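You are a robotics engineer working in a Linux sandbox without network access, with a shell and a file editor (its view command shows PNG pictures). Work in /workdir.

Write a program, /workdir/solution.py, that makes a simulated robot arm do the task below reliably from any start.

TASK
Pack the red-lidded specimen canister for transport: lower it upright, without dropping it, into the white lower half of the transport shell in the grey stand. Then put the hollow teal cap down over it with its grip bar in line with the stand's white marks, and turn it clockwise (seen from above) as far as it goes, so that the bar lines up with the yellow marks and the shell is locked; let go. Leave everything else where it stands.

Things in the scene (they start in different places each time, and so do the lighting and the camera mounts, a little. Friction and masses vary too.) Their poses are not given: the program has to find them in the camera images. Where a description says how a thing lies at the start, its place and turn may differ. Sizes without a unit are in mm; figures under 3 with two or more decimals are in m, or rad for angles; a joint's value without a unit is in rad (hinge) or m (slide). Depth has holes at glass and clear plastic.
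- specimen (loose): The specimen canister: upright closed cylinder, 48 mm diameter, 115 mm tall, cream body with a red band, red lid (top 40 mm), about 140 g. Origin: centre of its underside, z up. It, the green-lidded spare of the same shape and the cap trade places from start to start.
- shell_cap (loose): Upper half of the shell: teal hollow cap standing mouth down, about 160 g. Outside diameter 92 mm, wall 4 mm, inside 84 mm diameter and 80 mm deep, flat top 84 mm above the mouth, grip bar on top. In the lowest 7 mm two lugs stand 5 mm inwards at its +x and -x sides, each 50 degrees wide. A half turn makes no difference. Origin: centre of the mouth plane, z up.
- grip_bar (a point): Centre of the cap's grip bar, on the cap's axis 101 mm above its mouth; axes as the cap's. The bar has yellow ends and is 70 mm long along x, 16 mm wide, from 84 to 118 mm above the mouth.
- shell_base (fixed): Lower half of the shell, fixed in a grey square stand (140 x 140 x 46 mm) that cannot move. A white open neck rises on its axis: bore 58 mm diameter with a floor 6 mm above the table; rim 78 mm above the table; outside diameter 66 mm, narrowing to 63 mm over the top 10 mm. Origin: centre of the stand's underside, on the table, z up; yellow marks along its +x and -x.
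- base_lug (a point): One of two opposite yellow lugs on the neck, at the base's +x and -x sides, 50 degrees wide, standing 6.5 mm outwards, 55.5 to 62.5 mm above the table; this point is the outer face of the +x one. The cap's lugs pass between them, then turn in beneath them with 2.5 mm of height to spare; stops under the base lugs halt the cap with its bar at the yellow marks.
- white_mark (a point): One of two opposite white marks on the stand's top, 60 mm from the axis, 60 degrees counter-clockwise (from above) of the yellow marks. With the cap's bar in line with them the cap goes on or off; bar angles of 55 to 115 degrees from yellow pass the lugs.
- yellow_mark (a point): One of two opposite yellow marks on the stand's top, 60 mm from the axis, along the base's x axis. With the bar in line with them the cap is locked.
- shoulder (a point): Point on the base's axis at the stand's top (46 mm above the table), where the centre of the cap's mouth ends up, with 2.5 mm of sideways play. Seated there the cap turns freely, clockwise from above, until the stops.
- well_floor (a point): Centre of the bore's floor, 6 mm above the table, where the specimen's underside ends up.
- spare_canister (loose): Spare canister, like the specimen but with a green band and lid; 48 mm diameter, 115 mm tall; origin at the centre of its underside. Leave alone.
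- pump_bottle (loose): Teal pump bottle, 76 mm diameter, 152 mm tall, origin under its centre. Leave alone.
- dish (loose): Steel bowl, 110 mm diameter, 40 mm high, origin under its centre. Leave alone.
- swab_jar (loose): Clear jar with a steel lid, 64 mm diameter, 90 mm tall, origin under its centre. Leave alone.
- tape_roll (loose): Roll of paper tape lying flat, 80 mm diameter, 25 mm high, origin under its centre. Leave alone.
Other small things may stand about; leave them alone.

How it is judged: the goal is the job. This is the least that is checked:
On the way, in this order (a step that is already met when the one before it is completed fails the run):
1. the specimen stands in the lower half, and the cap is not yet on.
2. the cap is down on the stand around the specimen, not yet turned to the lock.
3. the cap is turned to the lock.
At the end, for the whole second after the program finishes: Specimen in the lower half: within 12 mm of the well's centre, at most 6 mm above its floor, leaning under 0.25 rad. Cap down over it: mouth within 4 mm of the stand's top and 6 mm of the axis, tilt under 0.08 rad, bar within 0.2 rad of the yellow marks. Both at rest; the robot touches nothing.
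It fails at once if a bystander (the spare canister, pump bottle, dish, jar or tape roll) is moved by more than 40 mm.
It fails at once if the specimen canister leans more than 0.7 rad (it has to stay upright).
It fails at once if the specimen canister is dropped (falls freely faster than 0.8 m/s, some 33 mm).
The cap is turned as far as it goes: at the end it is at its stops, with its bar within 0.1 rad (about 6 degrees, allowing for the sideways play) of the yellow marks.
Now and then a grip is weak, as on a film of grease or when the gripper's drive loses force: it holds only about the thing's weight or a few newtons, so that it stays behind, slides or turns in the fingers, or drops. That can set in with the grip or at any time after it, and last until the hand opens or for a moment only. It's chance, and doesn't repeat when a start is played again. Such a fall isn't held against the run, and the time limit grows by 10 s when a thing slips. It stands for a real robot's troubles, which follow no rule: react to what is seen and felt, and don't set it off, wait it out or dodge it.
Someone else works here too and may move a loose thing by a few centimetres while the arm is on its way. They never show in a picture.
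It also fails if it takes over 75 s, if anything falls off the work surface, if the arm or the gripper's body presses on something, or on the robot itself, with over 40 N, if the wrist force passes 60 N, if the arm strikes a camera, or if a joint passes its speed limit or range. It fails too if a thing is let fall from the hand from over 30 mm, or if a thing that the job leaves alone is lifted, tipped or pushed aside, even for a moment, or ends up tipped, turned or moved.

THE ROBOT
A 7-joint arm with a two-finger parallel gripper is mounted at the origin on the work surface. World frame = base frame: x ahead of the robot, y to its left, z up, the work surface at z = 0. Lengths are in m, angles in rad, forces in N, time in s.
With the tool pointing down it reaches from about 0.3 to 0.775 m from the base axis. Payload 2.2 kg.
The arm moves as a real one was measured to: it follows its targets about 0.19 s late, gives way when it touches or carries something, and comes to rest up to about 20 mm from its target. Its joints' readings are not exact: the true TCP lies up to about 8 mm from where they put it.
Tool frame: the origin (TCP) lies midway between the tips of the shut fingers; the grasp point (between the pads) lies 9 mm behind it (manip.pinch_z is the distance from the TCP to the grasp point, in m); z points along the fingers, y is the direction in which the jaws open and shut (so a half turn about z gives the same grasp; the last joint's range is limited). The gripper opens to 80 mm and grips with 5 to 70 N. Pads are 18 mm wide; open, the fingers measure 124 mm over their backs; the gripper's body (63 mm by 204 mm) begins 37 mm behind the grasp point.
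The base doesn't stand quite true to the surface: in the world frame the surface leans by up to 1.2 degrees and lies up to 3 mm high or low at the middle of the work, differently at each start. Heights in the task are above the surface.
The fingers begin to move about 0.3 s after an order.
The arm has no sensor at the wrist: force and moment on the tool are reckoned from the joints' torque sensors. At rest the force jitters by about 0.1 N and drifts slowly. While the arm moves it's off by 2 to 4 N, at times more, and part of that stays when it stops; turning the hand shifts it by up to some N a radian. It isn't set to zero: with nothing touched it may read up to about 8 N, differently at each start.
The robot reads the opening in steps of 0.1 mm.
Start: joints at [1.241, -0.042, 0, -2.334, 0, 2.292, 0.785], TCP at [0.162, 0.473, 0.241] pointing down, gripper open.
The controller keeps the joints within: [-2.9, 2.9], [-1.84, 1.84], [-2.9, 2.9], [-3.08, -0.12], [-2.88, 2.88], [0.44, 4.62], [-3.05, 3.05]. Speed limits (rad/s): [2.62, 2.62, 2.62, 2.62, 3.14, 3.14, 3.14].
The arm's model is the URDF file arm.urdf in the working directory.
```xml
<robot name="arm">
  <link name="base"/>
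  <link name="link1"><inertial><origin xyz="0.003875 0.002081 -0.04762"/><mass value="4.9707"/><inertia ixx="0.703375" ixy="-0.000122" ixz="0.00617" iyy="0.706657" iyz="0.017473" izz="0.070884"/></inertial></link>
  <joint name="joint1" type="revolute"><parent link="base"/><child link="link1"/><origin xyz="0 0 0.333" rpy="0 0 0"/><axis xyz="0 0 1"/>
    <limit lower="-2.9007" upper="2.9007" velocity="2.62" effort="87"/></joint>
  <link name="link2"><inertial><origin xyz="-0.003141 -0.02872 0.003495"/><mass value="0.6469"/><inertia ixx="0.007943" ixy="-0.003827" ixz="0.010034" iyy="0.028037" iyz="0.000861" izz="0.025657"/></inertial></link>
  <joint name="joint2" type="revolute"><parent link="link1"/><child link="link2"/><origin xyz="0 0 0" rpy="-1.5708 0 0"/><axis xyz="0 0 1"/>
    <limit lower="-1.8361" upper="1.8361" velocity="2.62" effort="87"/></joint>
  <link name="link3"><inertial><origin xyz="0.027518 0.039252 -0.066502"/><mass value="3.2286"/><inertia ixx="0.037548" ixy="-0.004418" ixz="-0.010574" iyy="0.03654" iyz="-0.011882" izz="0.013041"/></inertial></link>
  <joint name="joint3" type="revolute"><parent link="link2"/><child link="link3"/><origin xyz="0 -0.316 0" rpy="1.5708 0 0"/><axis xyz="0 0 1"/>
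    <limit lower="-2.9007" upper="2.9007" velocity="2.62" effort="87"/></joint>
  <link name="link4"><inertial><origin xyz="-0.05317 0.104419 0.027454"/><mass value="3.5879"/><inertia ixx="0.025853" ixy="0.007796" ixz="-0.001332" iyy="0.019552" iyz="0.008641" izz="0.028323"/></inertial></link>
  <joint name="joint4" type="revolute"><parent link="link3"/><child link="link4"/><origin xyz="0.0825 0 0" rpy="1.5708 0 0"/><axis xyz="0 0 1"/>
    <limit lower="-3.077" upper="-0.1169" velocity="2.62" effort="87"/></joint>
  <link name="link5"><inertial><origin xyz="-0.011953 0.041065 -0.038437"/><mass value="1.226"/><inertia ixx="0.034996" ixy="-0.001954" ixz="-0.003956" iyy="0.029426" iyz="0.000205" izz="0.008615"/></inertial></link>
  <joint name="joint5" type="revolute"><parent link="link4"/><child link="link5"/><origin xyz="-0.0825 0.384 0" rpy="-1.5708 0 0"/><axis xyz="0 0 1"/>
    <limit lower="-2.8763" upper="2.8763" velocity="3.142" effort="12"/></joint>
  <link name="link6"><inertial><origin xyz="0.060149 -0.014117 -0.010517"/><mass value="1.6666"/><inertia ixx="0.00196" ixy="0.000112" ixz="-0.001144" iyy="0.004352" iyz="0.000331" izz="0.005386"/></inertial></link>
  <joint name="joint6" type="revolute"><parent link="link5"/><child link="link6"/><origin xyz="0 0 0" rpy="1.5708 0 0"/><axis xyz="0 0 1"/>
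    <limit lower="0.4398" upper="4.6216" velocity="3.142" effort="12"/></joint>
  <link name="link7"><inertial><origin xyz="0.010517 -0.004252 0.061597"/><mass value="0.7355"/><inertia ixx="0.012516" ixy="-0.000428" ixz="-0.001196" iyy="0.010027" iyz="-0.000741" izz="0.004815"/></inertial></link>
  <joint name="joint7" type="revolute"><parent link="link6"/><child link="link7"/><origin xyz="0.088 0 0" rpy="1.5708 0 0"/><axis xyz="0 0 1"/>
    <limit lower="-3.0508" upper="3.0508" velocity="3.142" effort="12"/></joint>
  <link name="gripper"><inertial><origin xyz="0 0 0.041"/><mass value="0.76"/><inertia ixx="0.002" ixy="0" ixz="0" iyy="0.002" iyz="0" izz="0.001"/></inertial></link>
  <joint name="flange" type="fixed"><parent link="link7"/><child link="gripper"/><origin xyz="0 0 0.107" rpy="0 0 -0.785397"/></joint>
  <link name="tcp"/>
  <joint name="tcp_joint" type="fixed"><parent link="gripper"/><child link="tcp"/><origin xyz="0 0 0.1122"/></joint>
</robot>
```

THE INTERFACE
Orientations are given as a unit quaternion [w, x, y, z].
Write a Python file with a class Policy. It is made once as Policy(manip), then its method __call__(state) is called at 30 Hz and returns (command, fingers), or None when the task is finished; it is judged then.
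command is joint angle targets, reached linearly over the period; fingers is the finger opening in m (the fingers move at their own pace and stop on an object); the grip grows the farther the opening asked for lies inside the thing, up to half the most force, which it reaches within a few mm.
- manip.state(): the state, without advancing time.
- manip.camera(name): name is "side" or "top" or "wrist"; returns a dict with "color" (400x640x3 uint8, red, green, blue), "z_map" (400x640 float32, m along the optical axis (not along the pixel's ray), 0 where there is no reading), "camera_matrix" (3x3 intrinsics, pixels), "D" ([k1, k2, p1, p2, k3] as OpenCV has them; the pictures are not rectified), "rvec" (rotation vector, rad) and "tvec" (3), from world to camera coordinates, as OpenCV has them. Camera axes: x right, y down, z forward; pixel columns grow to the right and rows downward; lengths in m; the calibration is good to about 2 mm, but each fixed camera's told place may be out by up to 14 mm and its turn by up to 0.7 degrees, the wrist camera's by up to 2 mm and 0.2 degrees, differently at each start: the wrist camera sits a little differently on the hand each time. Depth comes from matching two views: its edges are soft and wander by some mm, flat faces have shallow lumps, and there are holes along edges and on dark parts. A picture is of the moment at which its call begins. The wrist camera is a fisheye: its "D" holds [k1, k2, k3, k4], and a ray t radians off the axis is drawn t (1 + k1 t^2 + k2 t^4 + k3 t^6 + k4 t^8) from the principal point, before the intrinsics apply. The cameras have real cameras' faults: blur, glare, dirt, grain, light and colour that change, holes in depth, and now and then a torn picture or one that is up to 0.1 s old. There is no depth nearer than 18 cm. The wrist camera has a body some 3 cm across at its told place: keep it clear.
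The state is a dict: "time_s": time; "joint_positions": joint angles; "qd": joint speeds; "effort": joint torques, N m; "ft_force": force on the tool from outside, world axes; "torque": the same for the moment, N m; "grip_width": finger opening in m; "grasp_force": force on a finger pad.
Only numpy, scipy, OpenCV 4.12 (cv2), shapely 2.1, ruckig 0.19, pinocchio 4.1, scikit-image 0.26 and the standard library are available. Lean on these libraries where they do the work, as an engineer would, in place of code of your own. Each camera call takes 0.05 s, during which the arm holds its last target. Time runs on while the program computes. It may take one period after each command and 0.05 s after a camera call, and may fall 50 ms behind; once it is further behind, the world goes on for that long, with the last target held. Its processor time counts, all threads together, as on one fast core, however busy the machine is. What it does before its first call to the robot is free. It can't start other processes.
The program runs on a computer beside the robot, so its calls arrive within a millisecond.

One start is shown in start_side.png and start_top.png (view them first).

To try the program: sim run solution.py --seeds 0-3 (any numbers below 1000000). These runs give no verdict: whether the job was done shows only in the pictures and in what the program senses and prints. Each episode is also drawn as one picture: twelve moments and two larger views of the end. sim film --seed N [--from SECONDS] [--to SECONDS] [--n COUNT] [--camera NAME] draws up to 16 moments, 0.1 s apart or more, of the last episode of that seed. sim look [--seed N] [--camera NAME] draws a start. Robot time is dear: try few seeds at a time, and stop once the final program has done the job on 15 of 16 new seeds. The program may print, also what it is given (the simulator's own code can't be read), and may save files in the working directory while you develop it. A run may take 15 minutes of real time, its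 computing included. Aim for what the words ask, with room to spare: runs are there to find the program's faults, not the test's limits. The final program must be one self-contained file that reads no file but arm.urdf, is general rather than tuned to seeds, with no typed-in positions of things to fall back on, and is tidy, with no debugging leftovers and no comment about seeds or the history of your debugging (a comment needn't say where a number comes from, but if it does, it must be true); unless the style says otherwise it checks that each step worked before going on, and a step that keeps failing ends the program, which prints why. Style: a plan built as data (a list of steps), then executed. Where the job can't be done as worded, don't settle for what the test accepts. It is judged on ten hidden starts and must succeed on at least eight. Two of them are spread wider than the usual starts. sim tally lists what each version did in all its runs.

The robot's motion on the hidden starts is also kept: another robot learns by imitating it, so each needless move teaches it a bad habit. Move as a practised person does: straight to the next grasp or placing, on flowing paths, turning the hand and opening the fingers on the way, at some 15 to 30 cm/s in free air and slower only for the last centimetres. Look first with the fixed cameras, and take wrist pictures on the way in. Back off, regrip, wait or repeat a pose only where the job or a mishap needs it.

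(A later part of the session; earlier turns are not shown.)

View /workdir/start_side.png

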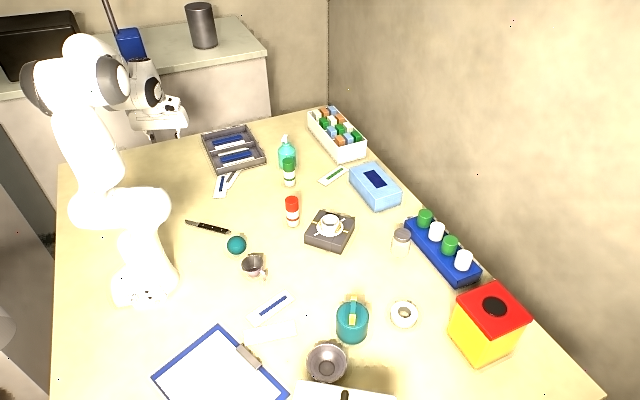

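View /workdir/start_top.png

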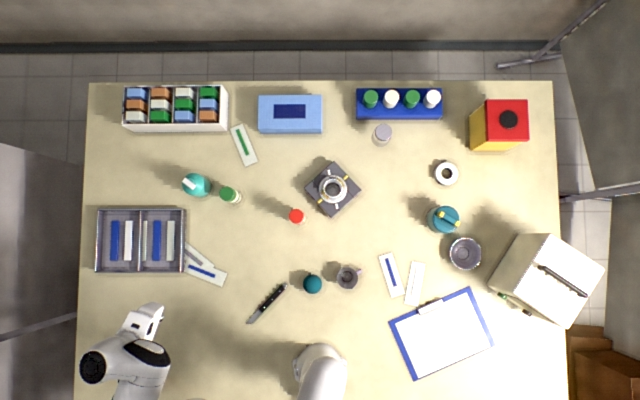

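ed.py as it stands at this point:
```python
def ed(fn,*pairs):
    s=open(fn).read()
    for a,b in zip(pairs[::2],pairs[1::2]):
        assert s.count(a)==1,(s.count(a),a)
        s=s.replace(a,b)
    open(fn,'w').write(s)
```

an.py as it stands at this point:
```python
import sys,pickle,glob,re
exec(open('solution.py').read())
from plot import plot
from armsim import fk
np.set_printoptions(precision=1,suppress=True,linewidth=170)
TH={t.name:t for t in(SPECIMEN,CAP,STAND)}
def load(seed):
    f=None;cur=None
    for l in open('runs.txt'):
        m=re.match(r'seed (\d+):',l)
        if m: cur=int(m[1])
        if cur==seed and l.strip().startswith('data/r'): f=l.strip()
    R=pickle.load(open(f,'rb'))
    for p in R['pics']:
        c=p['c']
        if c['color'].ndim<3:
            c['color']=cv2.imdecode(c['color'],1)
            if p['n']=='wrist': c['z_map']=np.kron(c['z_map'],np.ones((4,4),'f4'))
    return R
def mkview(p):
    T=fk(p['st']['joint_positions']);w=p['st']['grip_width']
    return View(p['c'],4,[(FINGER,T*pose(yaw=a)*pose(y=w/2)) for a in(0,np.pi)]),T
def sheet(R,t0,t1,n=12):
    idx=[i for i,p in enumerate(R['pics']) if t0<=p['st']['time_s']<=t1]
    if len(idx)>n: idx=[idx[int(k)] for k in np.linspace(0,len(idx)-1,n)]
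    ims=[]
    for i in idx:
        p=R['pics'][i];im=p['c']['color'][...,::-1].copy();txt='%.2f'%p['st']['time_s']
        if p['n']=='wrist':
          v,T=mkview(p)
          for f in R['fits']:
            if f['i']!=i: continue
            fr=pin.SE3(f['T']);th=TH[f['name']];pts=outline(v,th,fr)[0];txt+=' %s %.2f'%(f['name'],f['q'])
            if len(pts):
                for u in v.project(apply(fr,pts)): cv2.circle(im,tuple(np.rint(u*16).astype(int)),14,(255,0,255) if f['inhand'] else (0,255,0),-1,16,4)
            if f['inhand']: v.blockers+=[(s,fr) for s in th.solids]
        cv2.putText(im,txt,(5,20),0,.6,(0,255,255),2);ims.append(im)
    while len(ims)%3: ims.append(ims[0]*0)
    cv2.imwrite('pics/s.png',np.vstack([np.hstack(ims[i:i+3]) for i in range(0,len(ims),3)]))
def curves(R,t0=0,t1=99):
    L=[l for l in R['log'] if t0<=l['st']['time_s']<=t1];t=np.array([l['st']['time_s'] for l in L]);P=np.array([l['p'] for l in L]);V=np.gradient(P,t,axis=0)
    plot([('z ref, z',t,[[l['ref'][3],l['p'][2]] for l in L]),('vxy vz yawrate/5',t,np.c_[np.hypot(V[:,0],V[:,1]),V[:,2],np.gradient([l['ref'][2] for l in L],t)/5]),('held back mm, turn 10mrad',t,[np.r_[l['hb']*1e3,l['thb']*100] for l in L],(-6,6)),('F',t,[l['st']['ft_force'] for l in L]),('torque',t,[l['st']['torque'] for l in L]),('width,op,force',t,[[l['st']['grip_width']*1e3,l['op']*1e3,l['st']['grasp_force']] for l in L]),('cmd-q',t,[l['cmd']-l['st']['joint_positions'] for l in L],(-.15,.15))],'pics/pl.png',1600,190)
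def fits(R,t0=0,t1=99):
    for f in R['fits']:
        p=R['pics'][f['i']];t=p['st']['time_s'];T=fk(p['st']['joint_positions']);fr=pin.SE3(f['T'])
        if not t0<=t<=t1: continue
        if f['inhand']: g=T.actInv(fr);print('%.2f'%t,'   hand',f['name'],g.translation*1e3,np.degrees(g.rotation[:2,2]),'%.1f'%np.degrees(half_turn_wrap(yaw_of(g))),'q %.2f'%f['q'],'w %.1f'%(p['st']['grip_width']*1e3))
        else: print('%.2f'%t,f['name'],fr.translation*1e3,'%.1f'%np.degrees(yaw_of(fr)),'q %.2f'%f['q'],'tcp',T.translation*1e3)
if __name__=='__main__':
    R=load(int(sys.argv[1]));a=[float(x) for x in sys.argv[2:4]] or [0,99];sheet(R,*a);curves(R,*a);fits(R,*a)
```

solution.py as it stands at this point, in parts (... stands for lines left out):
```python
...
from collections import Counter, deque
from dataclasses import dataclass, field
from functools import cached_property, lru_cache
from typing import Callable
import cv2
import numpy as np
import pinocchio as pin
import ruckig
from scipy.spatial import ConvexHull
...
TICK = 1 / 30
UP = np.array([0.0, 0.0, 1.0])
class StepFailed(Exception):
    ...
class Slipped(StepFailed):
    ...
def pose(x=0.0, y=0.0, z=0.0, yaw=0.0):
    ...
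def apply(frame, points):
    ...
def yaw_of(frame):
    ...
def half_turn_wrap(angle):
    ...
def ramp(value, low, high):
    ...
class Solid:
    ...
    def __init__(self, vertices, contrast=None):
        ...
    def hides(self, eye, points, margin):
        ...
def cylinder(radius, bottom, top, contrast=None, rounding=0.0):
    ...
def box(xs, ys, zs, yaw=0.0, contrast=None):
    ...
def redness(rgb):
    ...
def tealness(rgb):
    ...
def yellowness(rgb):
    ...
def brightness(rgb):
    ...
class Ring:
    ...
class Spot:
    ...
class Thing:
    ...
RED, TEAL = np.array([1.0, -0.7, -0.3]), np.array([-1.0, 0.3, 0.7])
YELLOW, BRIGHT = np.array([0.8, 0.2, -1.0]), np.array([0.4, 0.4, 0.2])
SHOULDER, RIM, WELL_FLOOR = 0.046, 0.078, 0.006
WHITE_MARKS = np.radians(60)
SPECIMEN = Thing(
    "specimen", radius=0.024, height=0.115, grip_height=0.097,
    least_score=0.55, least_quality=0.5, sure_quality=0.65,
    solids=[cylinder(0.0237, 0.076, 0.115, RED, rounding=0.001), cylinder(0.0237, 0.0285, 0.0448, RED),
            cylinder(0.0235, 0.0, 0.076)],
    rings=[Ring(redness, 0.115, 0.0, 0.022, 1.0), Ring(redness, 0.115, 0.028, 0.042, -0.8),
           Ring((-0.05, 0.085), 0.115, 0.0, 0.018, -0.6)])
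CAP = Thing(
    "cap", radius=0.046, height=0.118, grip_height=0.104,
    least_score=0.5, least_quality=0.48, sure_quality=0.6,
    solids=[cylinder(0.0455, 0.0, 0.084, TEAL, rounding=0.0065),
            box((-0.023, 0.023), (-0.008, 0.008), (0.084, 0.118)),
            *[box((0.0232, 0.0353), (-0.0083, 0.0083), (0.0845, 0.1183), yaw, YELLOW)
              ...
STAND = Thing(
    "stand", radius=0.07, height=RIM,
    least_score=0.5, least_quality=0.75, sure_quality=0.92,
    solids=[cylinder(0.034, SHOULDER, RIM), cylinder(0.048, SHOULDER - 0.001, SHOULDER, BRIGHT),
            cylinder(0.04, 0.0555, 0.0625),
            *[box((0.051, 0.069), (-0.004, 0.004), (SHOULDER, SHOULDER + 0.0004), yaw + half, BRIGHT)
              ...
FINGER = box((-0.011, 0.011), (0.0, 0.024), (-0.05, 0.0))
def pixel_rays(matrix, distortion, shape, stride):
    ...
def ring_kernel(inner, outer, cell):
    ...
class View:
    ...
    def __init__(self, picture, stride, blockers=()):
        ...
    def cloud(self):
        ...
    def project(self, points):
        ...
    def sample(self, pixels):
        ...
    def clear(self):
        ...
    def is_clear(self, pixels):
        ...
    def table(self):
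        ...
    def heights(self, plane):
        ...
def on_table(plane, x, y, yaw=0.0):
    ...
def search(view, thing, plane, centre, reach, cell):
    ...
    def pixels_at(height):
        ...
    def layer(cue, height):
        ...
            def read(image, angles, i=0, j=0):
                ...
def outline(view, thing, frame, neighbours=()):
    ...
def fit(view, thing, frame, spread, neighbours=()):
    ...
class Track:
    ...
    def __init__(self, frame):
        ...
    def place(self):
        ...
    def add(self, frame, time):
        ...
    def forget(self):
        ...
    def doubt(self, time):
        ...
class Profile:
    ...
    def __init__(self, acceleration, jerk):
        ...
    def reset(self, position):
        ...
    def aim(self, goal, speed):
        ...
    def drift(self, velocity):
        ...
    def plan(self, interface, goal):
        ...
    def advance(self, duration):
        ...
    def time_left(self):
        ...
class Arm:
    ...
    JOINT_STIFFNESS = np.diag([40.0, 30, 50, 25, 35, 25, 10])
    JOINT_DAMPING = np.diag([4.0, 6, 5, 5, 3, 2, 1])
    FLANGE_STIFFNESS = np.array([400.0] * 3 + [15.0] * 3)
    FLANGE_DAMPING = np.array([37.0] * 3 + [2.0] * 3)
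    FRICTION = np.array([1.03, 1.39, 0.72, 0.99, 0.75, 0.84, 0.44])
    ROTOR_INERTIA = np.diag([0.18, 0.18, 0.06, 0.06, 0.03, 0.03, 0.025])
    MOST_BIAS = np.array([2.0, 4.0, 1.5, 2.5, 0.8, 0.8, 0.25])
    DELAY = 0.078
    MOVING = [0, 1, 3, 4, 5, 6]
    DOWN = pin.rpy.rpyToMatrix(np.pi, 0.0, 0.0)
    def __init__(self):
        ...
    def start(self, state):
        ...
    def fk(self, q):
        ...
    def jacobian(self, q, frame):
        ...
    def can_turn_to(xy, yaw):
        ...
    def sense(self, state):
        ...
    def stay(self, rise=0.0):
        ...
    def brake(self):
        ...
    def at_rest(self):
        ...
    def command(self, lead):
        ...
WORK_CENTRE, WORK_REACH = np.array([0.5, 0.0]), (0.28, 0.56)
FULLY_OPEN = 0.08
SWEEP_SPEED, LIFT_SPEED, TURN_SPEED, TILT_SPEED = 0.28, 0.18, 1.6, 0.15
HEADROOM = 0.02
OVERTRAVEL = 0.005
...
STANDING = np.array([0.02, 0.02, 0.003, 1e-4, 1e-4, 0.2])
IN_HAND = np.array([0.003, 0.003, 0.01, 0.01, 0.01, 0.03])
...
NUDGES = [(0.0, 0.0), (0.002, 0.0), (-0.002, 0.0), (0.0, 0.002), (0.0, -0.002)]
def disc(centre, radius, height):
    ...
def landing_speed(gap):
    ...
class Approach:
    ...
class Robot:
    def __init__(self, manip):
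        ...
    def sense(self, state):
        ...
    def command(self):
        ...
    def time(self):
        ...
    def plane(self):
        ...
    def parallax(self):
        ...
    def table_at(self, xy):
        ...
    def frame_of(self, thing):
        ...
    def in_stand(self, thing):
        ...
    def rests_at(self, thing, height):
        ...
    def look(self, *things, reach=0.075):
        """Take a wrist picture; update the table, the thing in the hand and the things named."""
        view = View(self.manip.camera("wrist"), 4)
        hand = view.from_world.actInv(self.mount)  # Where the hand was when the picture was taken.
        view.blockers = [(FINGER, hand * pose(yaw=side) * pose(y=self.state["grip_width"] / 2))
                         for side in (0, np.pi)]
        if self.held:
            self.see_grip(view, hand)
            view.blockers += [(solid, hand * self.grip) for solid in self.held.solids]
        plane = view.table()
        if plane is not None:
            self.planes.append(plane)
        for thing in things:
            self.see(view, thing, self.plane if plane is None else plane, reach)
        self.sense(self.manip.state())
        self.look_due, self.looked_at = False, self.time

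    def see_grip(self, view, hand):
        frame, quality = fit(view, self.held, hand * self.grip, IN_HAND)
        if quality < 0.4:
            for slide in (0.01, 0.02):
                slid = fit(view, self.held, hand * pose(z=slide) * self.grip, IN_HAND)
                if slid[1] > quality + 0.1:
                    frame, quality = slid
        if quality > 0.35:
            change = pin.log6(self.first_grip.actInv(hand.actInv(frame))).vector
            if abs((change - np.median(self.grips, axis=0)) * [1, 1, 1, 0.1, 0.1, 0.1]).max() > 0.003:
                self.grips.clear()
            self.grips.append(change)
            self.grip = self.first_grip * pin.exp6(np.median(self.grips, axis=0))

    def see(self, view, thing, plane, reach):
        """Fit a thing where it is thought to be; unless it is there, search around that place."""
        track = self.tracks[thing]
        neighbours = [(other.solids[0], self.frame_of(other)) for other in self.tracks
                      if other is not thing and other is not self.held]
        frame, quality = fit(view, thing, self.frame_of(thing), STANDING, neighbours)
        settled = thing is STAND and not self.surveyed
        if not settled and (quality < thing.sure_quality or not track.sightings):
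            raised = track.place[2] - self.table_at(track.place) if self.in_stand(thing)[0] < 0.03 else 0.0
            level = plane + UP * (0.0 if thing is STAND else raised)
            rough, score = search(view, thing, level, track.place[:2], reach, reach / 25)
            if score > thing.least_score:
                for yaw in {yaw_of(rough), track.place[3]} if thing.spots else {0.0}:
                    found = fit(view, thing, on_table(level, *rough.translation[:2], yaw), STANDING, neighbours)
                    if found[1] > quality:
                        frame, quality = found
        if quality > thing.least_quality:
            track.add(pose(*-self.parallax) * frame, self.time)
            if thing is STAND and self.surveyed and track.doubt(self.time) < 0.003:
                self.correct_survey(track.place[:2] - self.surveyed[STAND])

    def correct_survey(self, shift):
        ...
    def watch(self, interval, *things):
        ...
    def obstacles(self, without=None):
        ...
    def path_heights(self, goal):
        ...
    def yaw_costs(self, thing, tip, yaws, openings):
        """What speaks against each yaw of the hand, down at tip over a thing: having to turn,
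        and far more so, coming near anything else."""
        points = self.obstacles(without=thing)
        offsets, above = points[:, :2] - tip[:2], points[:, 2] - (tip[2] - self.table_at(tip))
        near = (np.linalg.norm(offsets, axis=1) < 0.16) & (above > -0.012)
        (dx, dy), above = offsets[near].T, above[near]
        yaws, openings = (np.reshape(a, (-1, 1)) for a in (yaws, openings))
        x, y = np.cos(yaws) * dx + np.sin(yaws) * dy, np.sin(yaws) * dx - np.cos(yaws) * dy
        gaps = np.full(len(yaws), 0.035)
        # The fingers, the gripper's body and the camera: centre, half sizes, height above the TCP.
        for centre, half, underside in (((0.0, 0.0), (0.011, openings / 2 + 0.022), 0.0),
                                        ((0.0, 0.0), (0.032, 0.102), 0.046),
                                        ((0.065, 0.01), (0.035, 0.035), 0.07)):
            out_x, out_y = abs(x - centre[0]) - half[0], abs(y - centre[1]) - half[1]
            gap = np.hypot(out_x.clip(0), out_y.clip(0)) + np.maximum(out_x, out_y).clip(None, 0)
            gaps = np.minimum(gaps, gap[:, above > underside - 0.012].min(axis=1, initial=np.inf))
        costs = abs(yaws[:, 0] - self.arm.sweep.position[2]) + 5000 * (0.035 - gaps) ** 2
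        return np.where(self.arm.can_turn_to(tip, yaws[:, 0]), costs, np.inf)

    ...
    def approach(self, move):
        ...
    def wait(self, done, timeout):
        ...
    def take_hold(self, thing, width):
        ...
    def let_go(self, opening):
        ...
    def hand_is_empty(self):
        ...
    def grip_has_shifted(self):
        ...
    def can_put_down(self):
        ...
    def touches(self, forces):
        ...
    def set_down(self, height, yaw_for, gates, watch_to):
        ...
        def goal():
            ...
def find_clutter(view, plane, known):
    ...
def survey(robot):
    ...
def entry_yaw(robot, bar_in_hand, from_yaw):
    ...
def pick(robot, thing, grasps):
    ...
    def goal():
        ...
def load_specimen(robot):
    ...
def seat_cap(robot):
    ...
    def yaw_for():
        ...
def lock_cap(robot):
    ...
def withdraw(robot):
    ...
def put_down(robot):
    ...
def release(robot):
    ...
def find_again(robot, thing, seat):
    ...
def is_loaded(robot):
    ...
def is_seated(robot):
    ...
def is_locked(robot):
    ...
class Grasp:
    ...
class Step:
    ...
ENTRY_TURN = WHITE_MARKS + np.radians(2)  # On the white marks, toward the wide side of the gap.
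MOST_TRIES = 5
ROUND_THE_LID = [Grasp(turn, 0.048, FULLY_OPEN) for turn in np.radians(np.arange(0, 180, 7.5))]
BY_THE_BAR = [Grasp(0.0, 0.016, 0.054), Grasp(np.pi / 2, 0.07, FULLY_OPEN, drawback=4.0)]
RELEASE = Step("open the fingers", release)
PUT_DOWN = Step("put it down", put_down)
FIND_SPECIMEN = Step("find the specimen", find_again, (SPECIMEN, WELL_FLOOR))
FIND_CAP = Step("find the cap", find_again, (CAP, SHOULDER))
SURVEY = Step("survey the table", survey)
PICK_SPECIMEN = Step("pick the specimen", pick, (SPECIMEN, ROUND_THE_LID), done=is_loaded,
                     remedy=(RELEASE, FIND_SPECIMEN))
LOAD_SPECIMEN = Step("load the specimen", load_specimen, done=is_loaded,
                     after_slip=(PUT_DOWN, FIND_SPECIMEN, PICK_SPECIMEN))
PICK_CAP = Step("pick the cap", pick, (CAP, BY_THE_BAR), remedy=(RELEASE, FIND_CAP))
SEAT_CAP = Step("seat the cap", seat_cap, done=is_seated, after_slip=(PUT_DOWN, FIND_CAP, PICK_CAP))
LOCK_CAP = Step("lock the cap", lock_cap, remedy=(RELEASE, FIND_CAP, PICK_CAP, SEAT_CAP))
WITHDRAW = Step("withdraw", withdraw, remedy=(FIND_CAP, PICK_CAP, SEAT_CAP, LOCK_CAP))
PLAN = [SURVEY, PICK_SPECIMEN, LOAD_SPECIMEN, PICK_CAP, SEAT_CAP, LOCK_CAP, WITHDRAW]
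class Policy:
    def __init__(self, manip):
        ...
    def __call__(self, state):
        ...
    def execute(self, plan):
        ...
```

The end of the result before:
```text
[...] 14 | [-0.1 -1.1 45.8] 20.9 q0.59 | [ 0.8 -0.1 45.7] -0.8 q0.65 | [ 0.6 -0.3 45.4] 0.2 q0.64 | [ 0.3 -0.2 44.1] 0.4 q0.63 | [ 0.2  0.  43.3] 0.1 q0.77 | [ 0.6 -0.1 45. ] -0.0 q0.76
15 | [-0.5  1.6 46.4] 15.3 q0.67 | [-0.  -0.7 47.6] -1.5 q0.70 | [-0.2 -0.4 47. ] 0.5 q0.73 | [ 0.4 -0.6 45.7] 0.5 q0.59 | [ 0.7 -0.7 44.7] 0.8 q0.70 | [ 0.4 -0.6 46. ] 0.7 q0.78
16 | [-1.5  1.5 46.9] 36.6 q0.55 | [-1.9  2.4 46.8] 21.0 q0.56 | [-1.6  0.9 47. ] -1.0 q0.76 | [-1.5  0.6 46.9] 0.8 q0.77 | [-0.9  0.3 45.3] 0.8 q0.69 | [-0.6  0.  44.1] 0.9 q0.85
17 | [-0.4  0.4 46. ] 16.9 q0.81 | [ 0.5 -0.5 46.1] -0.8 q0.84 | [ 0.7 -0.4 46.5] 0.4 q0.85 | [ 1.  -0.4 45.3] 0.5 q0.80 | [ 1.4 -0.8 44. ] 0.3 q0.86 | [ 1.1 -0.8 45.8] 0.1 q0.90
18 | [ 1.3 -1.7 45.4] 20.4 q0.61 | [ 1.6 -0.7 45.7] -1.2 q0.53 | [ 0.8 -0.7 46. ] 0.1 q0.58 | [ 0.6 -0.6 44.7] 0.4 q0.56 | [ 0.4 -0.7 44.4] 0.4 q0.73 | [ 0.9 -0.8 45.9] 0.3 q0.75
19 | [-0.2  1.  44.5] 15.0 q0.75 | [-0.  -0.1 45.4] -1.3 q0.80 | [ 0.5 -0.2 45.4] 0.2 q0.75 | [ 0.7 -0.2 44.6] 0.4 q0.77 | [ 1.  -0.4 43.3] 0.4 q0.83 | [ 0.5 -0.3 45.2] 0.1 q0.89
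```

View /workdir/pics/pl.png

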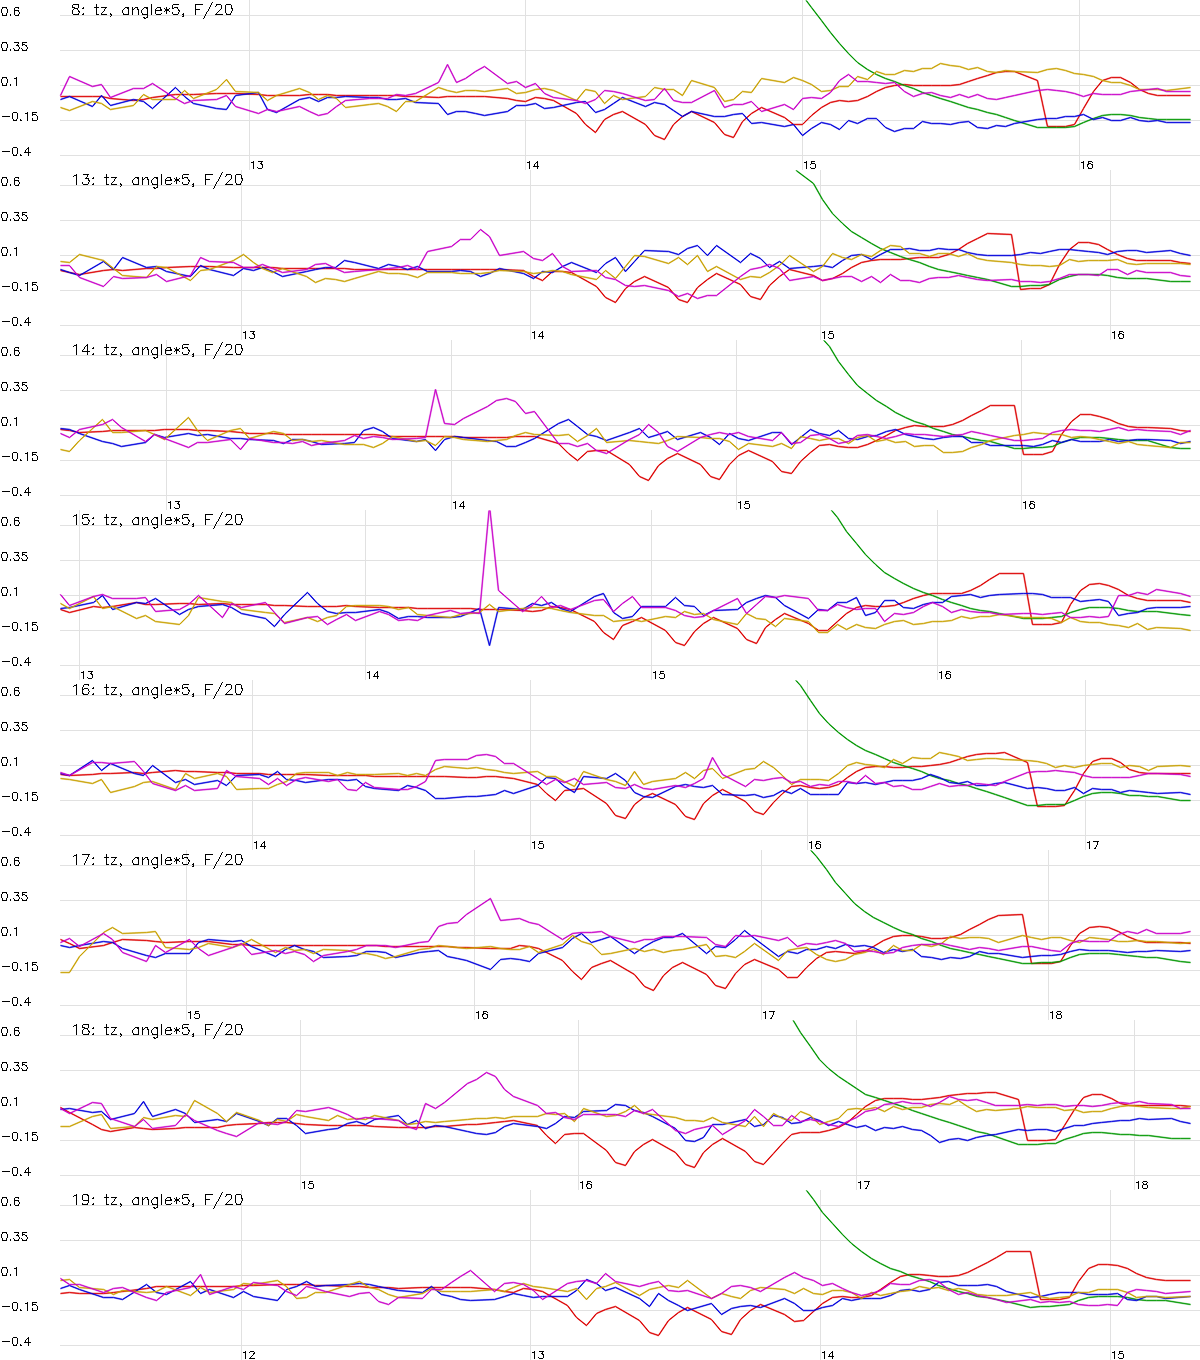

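```bash
cd /workdir; cat > t5.py <<'E'
exec(open('an.py').read().split("if __name__")[0])
np.set_printoptions(precision=2)
pan=[]
for s in map(int,sys.argv[1:]):
    R=load(s);L=R['log'];P=R['pics']
    f=[l['st']['grasp_force'] for l in L if l['grip'] is not None]
    best={}
    for x in R['fits']:
        k=(x['name'],x['inhand']);best.setdefault(k,{});best[k][x['i']]=max(best[k].get(x['i'],0),x['q'])
    v=View(P[0]['c'],1);pl=v.table();sc=[search(v,t,pl,WORK_CENTRE,WORK_REACH,.004)[1] for t in TH.values()]
    print(s,'minforce %.0f'%min(f),'survey',np.array(sc),*['%s%s %.2f/%.2f/%.2f'%(k[0][:4],'H'*k[1],*np.percentile(list(b.values()),[0,25,50])) for k,b in best.items()])
    t=np.array([l['st']['time_s'] for l in L]);X=np.array([l['p'] for l in L]);V=np.gradient(X,t,axis=0);yaw=np.unwrap([yaw_of(fk(l['st']['joint_positions'])) for l in L])
    pan.append((str(s),t,np.c_[np.hypot(V[:,0],V[:,1]),V[:,2],np.gradient(yaw,t)/8,X[:,2]],(-.25,.35)))
plot(pan[:10],'pics/pl.png',1500,170)
E
python3 t5.py 13 14 15 16 17 18 19 8 5 10 12 6 7 9 11 1 2 3 4
```

View /workdir/pics/pl.png

```text
13 minforce 35 survey [0.97 0.85 0.95] spec 0.19/0.76/0.89 specH 0.54/0.79/0.80 stan 0.80/0.99/1.00 cap 0.65/0.70/0.78 capH 0.59/0.67/0.71
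14 minforce 14 survey [0.99 0.85 0.96] spec 0.69/0.76/0.82 specH 0.54/0.77/0.80 stan 0.00/0.97/0.99 cap 0.00/0.69/0.77 capH 0.45/0.56/0.62
15 minforce 17 survey [0.96 0.86 0.97] spec 0.76/0.85/0.86 specH 0.53/0.78/0.80 stan 0.93/0.99/1.00 cap 0.54/0.61/0.66 capH 0.53/0.56/0.58
16 minforce 12 survey [0.97 0.91 0.92] spec 0.68/0.79/0.83 specH 0.55/0.83/0.84 stan 0.93/0.97/1.00 cap 0.00/0.68/0.78 capH 0.53/0.60/0.64
17 minforce 16 survey [0.98 0.97 0.9 ] spec 0.00/0.82/0.85 specH 0.54/0.73/0.75 stan 0.00/1.00/1.00 cap 0.00/0.79/0.81 capH 0.74/0.80/0.83
18 minforce 23 survey [0.96 0.88 0.86] spec 0.29/0.79/0.83 specH 0.51/0.68/0.71 stan 0.69/0.98/0.99 cap 0.00/0.64/0.73 capH 0.53/0.68/0.72
19 minforce 35 survey [0.94 0.91 1.03] spec 0.77/0.83/0.88 specH 0.54/0.76/0.81 stan 0.92/0.98/1.00 cap 0.74/0.79/0.82 capH 0.55/0.68/0.77
8 minforce 35 survey [0.98 0.95 0.89] spec 0.70/0.86/0.89 specH 0.51/0.75/0.81 stan 0.81/1.00/1.00 cap 0.67/0.73/0.81 capH 0.59/0.68/0.73
5 minforce 35 survey [0.96 0.89 0.97] spec 0.71/0.85/0.88 specH 0.51/0.82/0.84 stan 0.96/1.00/1.00 cap 0.71/0.73/0.78 capH 0.57/0.70/0.72
10 minforce 35 survey [0.99 0.87 0.92] spec 0.73/0.83/0.86 specH 0.52/0.79/0.86 stan 0.78/1.00/1.00 cap 0.68/0.75/0.83 capH 0.61/0.69/0.73
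12 minforce 35 survey [0.98 0.85 1.04] spec 0.69/0.80/0.85 specH 0.51/0.68/0.75 stan 0.89/1.00/1.00 cap 0.65/0.73/0.79 capH 0.61/0.65/0.70
6 minforce 35 survey [0.97 0.84 0.95] spec 0.67/0.75/0.80 specH 0.53/0.78/0.80 stan 0.75/0.86/1.00 cap 0.65/0.76/0.79 capH 0.67/0.74/0.76
7 minforce 35 survey [0.98 0.96 1.02] spec 0.23/0.68/0.86 specH 0.51/0.82/0.85 stan 0.00/1.00/1.00 cap 0.00/0.72/0.78 capH 0.63/0.69/0.73
9 minforce 35 survey [0.98 0.86 0.85] spec 0.76/0.83/0.85 specH 0.50/0.79/0.83 stan 0.00/0.93/1.00 cap 0.58/0.58/0.67 capH 0.58/0.63/0.66
11 minforce 35 survey [0.93 0.9  0.79] spec 0.00/0.66/0.85 specH 0.55/0.83/0.86 stan 0.74/0.99/1.00 cap 0.00/0.75/0.82 capH 0.63/0.68/0.72
1 minforce 12 survey [0.97 0.79 0.78] spec 0.66/0.71/0.82 specH 0.50/0.73/0.76 stan 0.90/0.99/1.00 cap 0.50/0.67/0.70 capH 0.41/0.45/0.49
2 minforce 35 survey [0.94 0.95 0.98] spec 0.67/0.85/0.89 specH 0.52/0.73/0.74 stan 0.24/0.99/1.00 cap 0.70/0.79/0.85 capH 0.62/0.70/0.73
3 minforce 35 survey [0.96 0.84 0.81] spec 0.63/0.82/0.85 specH 0.52/0.72/0.76 stan 0.00/0.96/1.00 cap 0.69/0.75/0.81 capH 0.58/0.69/0.73
4 minforce 35 survey [0.99 0.95 1.03] spec 0.73/0.84/0.87 specH 0.48/0.75/0.80 stan 0.00/1.00/1.00 cap 0.76/0.78/0.84 capH 0.68/0.74/0.79
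```

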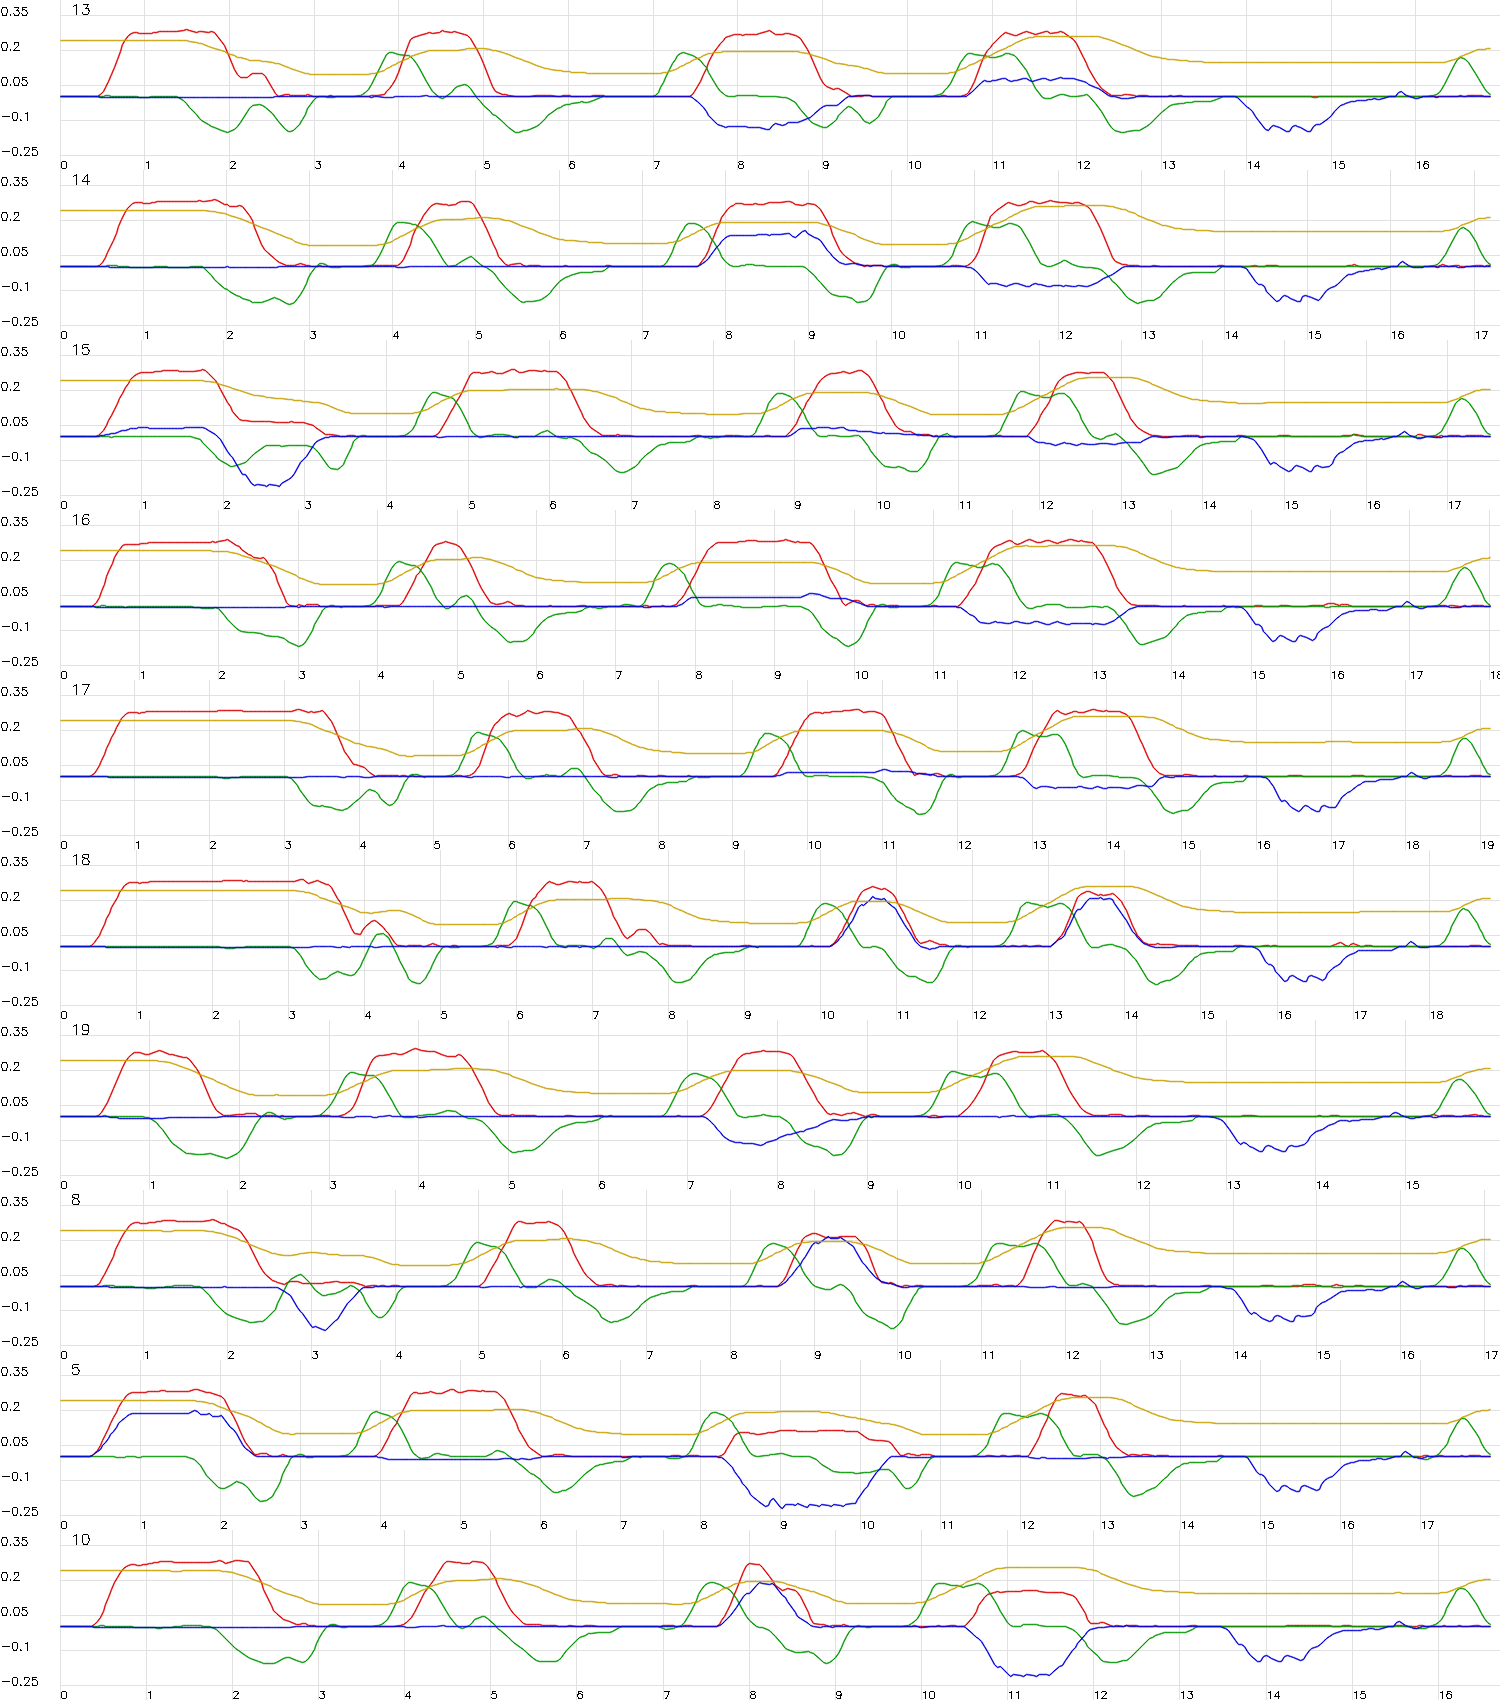

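```bash
cd /workdir; python3 - <<'E'
exec(open('an.py').read().split("if __name__")[0])
for s in (14,16,1):
    print([(round(l['st']['time_s'],2),round(l['st']['grasp_force'])) for l in load(s)['log'] if l['grip'] is not None and l['st']['grasp_force']<30])
from ed import ed
ed('p3.py',"((0.065, 0.01), (0.035, 0.035), 0.07)","((0.08, 0.017), (0.018, 0.018), 0.075)",
"""        frame, quality = fit(view, self.held, hand * self.grip, IN_HAND)
""","""        neighbours = self.neighbours(self.held)
        frame, quality = fit(view, self.held, hand * self.grip, IN_HAND, neighbours)
""","hand * pose(z=slide) * self.grip, IN_HAND)","hand * pose(z=slide) * self.grip, IN_HAND, neighbours)",
"""        track = self.tracks[thing]
        neighbours = [(other.solids[0], self.frame_of(other)) for other in self.tracks
                      if other is not thing and other is not self.held]
""","""        track, neighbours = self.tracks[thing], self.neighbours(thing)
""",
"    def see_grip(self","""    def neighbours(self, thing):
        return [(other.solids[0], self.frame_of(other)) for other in self.tracks
                if other is not thing and other is not self.held]

    def see_grip(self""",
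"""        for thing in things:
            self.see(""","""        if self.surveyed:
            self.tracks[STAND].guess[2] = self.table_at(self.surveyed[STAND])
        for thing in things:
            self.see(""")
E
cat > inject.py <<'E'

_Q=Policy
class Policy(_Q):
    """fault injection"""
    def __init__(s,m):
        super().__init__(m);s.on=False;s.used=False;s.fake=None;s.t0=None;w=s.robot.manip;w.state=lambda:s.mod(m.state())
    def mod(s,st):
        if s.on and s.fake and st['grip_width']<s.w+.008: st=dict(st,**s.fake)
        return st
    def __call__(s,st):
        r=super().__call__(s.mod(st))
        if r is None: return r
        R=s.robot;name,kind,arg=MODE;th=SPECIMEN if name=='s' else CAP;W=.0475 if name=='s' else .016;last=_REC['out'][-1];z=R.arm.hand.translation[2]
        if not s.used:
            go=False
            if kind=='stay': go=th.name in last and 'pick' in last and r[1]<W and R.held is None
            elif R.held is th:
                s.t0=s.t0 or R.time
                if kind=='fly': go=R.time-s.t0>arg
                if kind=='late': go=R.in_stand(th)[0]<.005 and R.in_stand(th)[1]<arg
                if kind=='lock': go='lock' in last
            if go: s.on=s.used=True;s.w=W;s.z0=None;s.ton=R.time;_bi.print('INJECT',MODE,R.time)
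        if s.on:
            if r[1]>W+.005: s.on=False;return r
            s.fake=dict(grasp_force=35.,grip_width=W)
            if kind=='stay' and z>.089+(.027 if name=='s' else .03) and R.held: s.fake=dict(grip_width=W-.012)
            if kind in('fly','late') and R.time>s.ton+.5: s.fake=dict(grip_width=W-.012)
            return r[0],W+(.003 if kind!='lock' else .005)
        return r
E
cat > gi.sh <<'E'
cat p1.py p2.py p3.py > solution.py; (cat solution.py tail.py inject.py; echo "MODE=$2") > inj_$1.py
sim run inj_$1.py --seeds $1 > last_$1.txt; cat last_$1.txt >> runs.txt; rm inj_$1.py
E
sh gi.sh 14 "('s','stay',0)"; sh gi.sh 17 "('c','stay',0)"; sh gi.sh 19 "('c','lock',0)"; sh gi.sh 10 "('c','fly',1.0)"; cat last_14.txt last_17.txt last_19.txt last_10.txt | tee last.txt
```

```text
[(11.47, 22), (11.51, 15), (11.54, 14)]
[(6.58, 13), (6.61, 13), (6.64, 13), (6.67, 12), (6.71, 12), (11.03, 28), (11.06, 27), (11.09, 26), (11.18, 26), (11.21, 26), (11.24, 26), (11.28, 26), (11.31, 26), (11.34, 26), (11.43, 26), (11.46, 26), (11.49, 26), (11.53, 26), (11.56, 26), (11.59, 26), (11.68, 26), (11.71, 26), (11.74, 26), (11.78, 26), (11.81, 26), (11.84, 26), (11.93, 26), (11.96, 26), (11.99, 26), (12.03, 26), (12.06, 26), (12.09, 26), (12.18, 26), (12.21, 26), (12.24, 26), (12.28, 26), (12.31, 26), (12.34, 26), (12.43, 26), (12.46, 26), (12.49, 26), (12.53, 26), (12.56, 26), (12.59, 26), (12.68, 26), (12.71, 26), (12.74, 26), (12.82, 26), (12.86, 26), (12.89, 26), (12.97, 26), (13.01, 26), (13.04, 26), (13.12, 26), (13.16, 26), (13.19, 26), (13.28, 26), (13.31, 26), (13.34, 26), (13.43, 26), (13.46, 26), (13.49, 26), (13.57, 26), (13.61, 26), (13.64, 26), (13.72, 26), (13.76, 26), (13.79, 26), (13.88, 26), (13.91, 26), (13.94, 26), (14.03, 26), (14.06, 26), (14.09, 26), (14.12, 26), (14.16, 26), (14.19, 26), (14.28, 26), (14.31, 26), (14.34, 26), (14.38, 26), (14.41, 26), (14.44, 26), (14.53, 26), (14.56, 26), (14.59, 26), (14.62, 26), (14.66, 26), (14.69, 26), (14.78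, 26), (14.81, 26), (14.84, 26), (14.88, 26), (14.91, 26), (14.94, 26), (15.03, 26), (15.06, 26), (15.09, 26), (15.12, 26), (15.16, 26), (15.19, 26), (15.28, 26), (15.31, 26), (15.34, 26), (15.38, 26), (15.41, 26), (15.44, 26), (15.53, 26), (15.56, 26), (15.59, 26), (15.62, 26), (15.66, 26), (15.69, 26), (15.78, 26), (15.81, 26), (15.84, 26), (15.88, 26), (15.91, 26), (15.94, 26), (15.97, 26), (16.01, 26), (16.04, 26), (16.07, 26), (16.11, 26), (16.14, 26), (16.18, 26), (16.21, 26), (16.24, 26), (16.27, 26), (16.31, 26), (16.34, 26), (16.38, 26), (16.41, 26), (16.44, 26), (16.48, 26), (16.51, 26), (16.54, 26), (16.57, 26), (16.61, 26), (16.64, 26), (16.68, 26), (16.71, 26)]
[(3.62, 20), (3.66, 12)]
seed 14: ran (21.3 s, 0.77 s of it while the program computed)
  peaks (forces smoothed over 0.04 s; joint_speed as a share of its limit): {'wrist_N': 4.65, 'joint_speed': 0.41}
  printed:
      0.0 s: survey the table
      0.3 s: pick the specimen
    INJECT ('s', 'stay', 0) 2.8583
      3.5 s: load the specimen
      3.8 s: the specimen is sliding in the fingers
      3.8 s: put it down
      4.4 s: find the specimen
      4.5 s: pick the specimen
      5.9 s: load the specimen
      9.3 s: pick the cap
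     12.6 s: seat the cap
     16.2 s: lock the cap
     18.1 s: withdraw
     19.4 s: locked, 0.2 mm off the axis, bar 0.2 degrees from the yellow marks
    data/r222523587.pkl
seed 14 drawn, picture: /workdir/pics/film_47_14.png
1 run
seed 17: ran (25.81 s, 0.76 s of it while the program computed)
  peaks (forces smoothed over 0.04 s; joint_speed as a share of its limit): {'wrist_N': 5.99, 'joint_speed': 0.41}
  printed:
      0.0 s: survey the table
      0.3 s: pick the specimen
      5.1 s: load the specimen
      5.5 s: the specimen is sliding in the fingers
      5.5 s: put it down
      6.2 s: find the specimen
      6.3 s: pick the specimen
      7.6 s: load the specimen
     11.5 s: pick the cap
    INJECT ('c', 'stay', 0) 14.0083
     14.7 s: seat the cap
     15.1 s: the cap is sliding in the fingers
     15.1 s: put it down
     15.5 s: find the cap
     15.6 s: pick the cap
     17.0 s: seat the cap
     20.6 s: lock the cap
     22.6 s: withdraw
     23.9 s: locked, 1.1 mm off the axis, bar 0.2 degrees from the yellow marks
    data/r222589476.pkl
seed 17 drawn, picture: /workdir/pics/film_48_17.png
1 run
seed 19: ran (21.56 s, 0.74 s of it while the program computed)
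  peaks (forces smoothed over 0.04 s; joint_speed as a share of its limit): {'wrist_N': 4.16, 'joint_speed': 0.49}
  printed:
      0.0 s: survey the table
      0.3 s: pick the specimen
      2.8 s: load the specimen
      6.6 s: pick the cap
      9.4 s: seat the cap
     12.7 s: lock the cap
    INJECT ('c', 'lock', 0) 12.6917
     14.7 s: withdraw
     16.0 s: the cap is not to be seen locked
     16.0 s: find the cap
     16.1 s: pick the cap
     17.4 s: lock the cap
     18.4 s: withdraw
     19.6 s: locked, 0.6 mm off the axis, bar 0.2 degrees from the yellow marks
    data/r222637136.pkl
seed 19 drawn, picture: /workdir/pics/film_49_19.png
1 run
seed 10: ran (30.82 s, 1.12 s of it while the program computed)
  peaks (forces smoothed over 0.04 s; joint_speed as a share of its limit): {'wrist_N': 3.74, 'joint_speed': 0.54}
  printed:
      0.0 s: survey the table
      0.3 s: pick the specimen
      3.6 s: load the specimen
      7.1 s: pick the cap
      9.7 s: seat the cap
    INJECT ('c', 'fly', 1.0) 10.6917
     11.3 s: the cap slipped out of the fingers
     11.3 s: put it down
     11.7 s: find the cap
     12.9 s: pick the cap
     15.9 s: could not line up with the cap
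     15.9 s: open the fingers
     15.9 s: find the cap
     17.6 s: pick the cap
     19.1 s: could not line up with the cap
     19.1 s: open the fingers
     19.1 s: find the cap
     20.7 s: pick the cap
     22.2 s: could not line up with the cap
     22.2 s: open the fingers
     22.2 s: find the cap
     23.9 s: pick the cap
     25.4 s: could not line up with the cap
     25.4 s: open the fingers
     25.4 s: find the cap
     27.0 s: pick the cap
     28.5 s: could not line up with the cap
    Giving up: could not pick the cap in 5 tries: could not line up with the cap.
    data/r222708018.pkl
seed 10 drawn, picture: /workdir/pics/film_50_10.png
1 run
```

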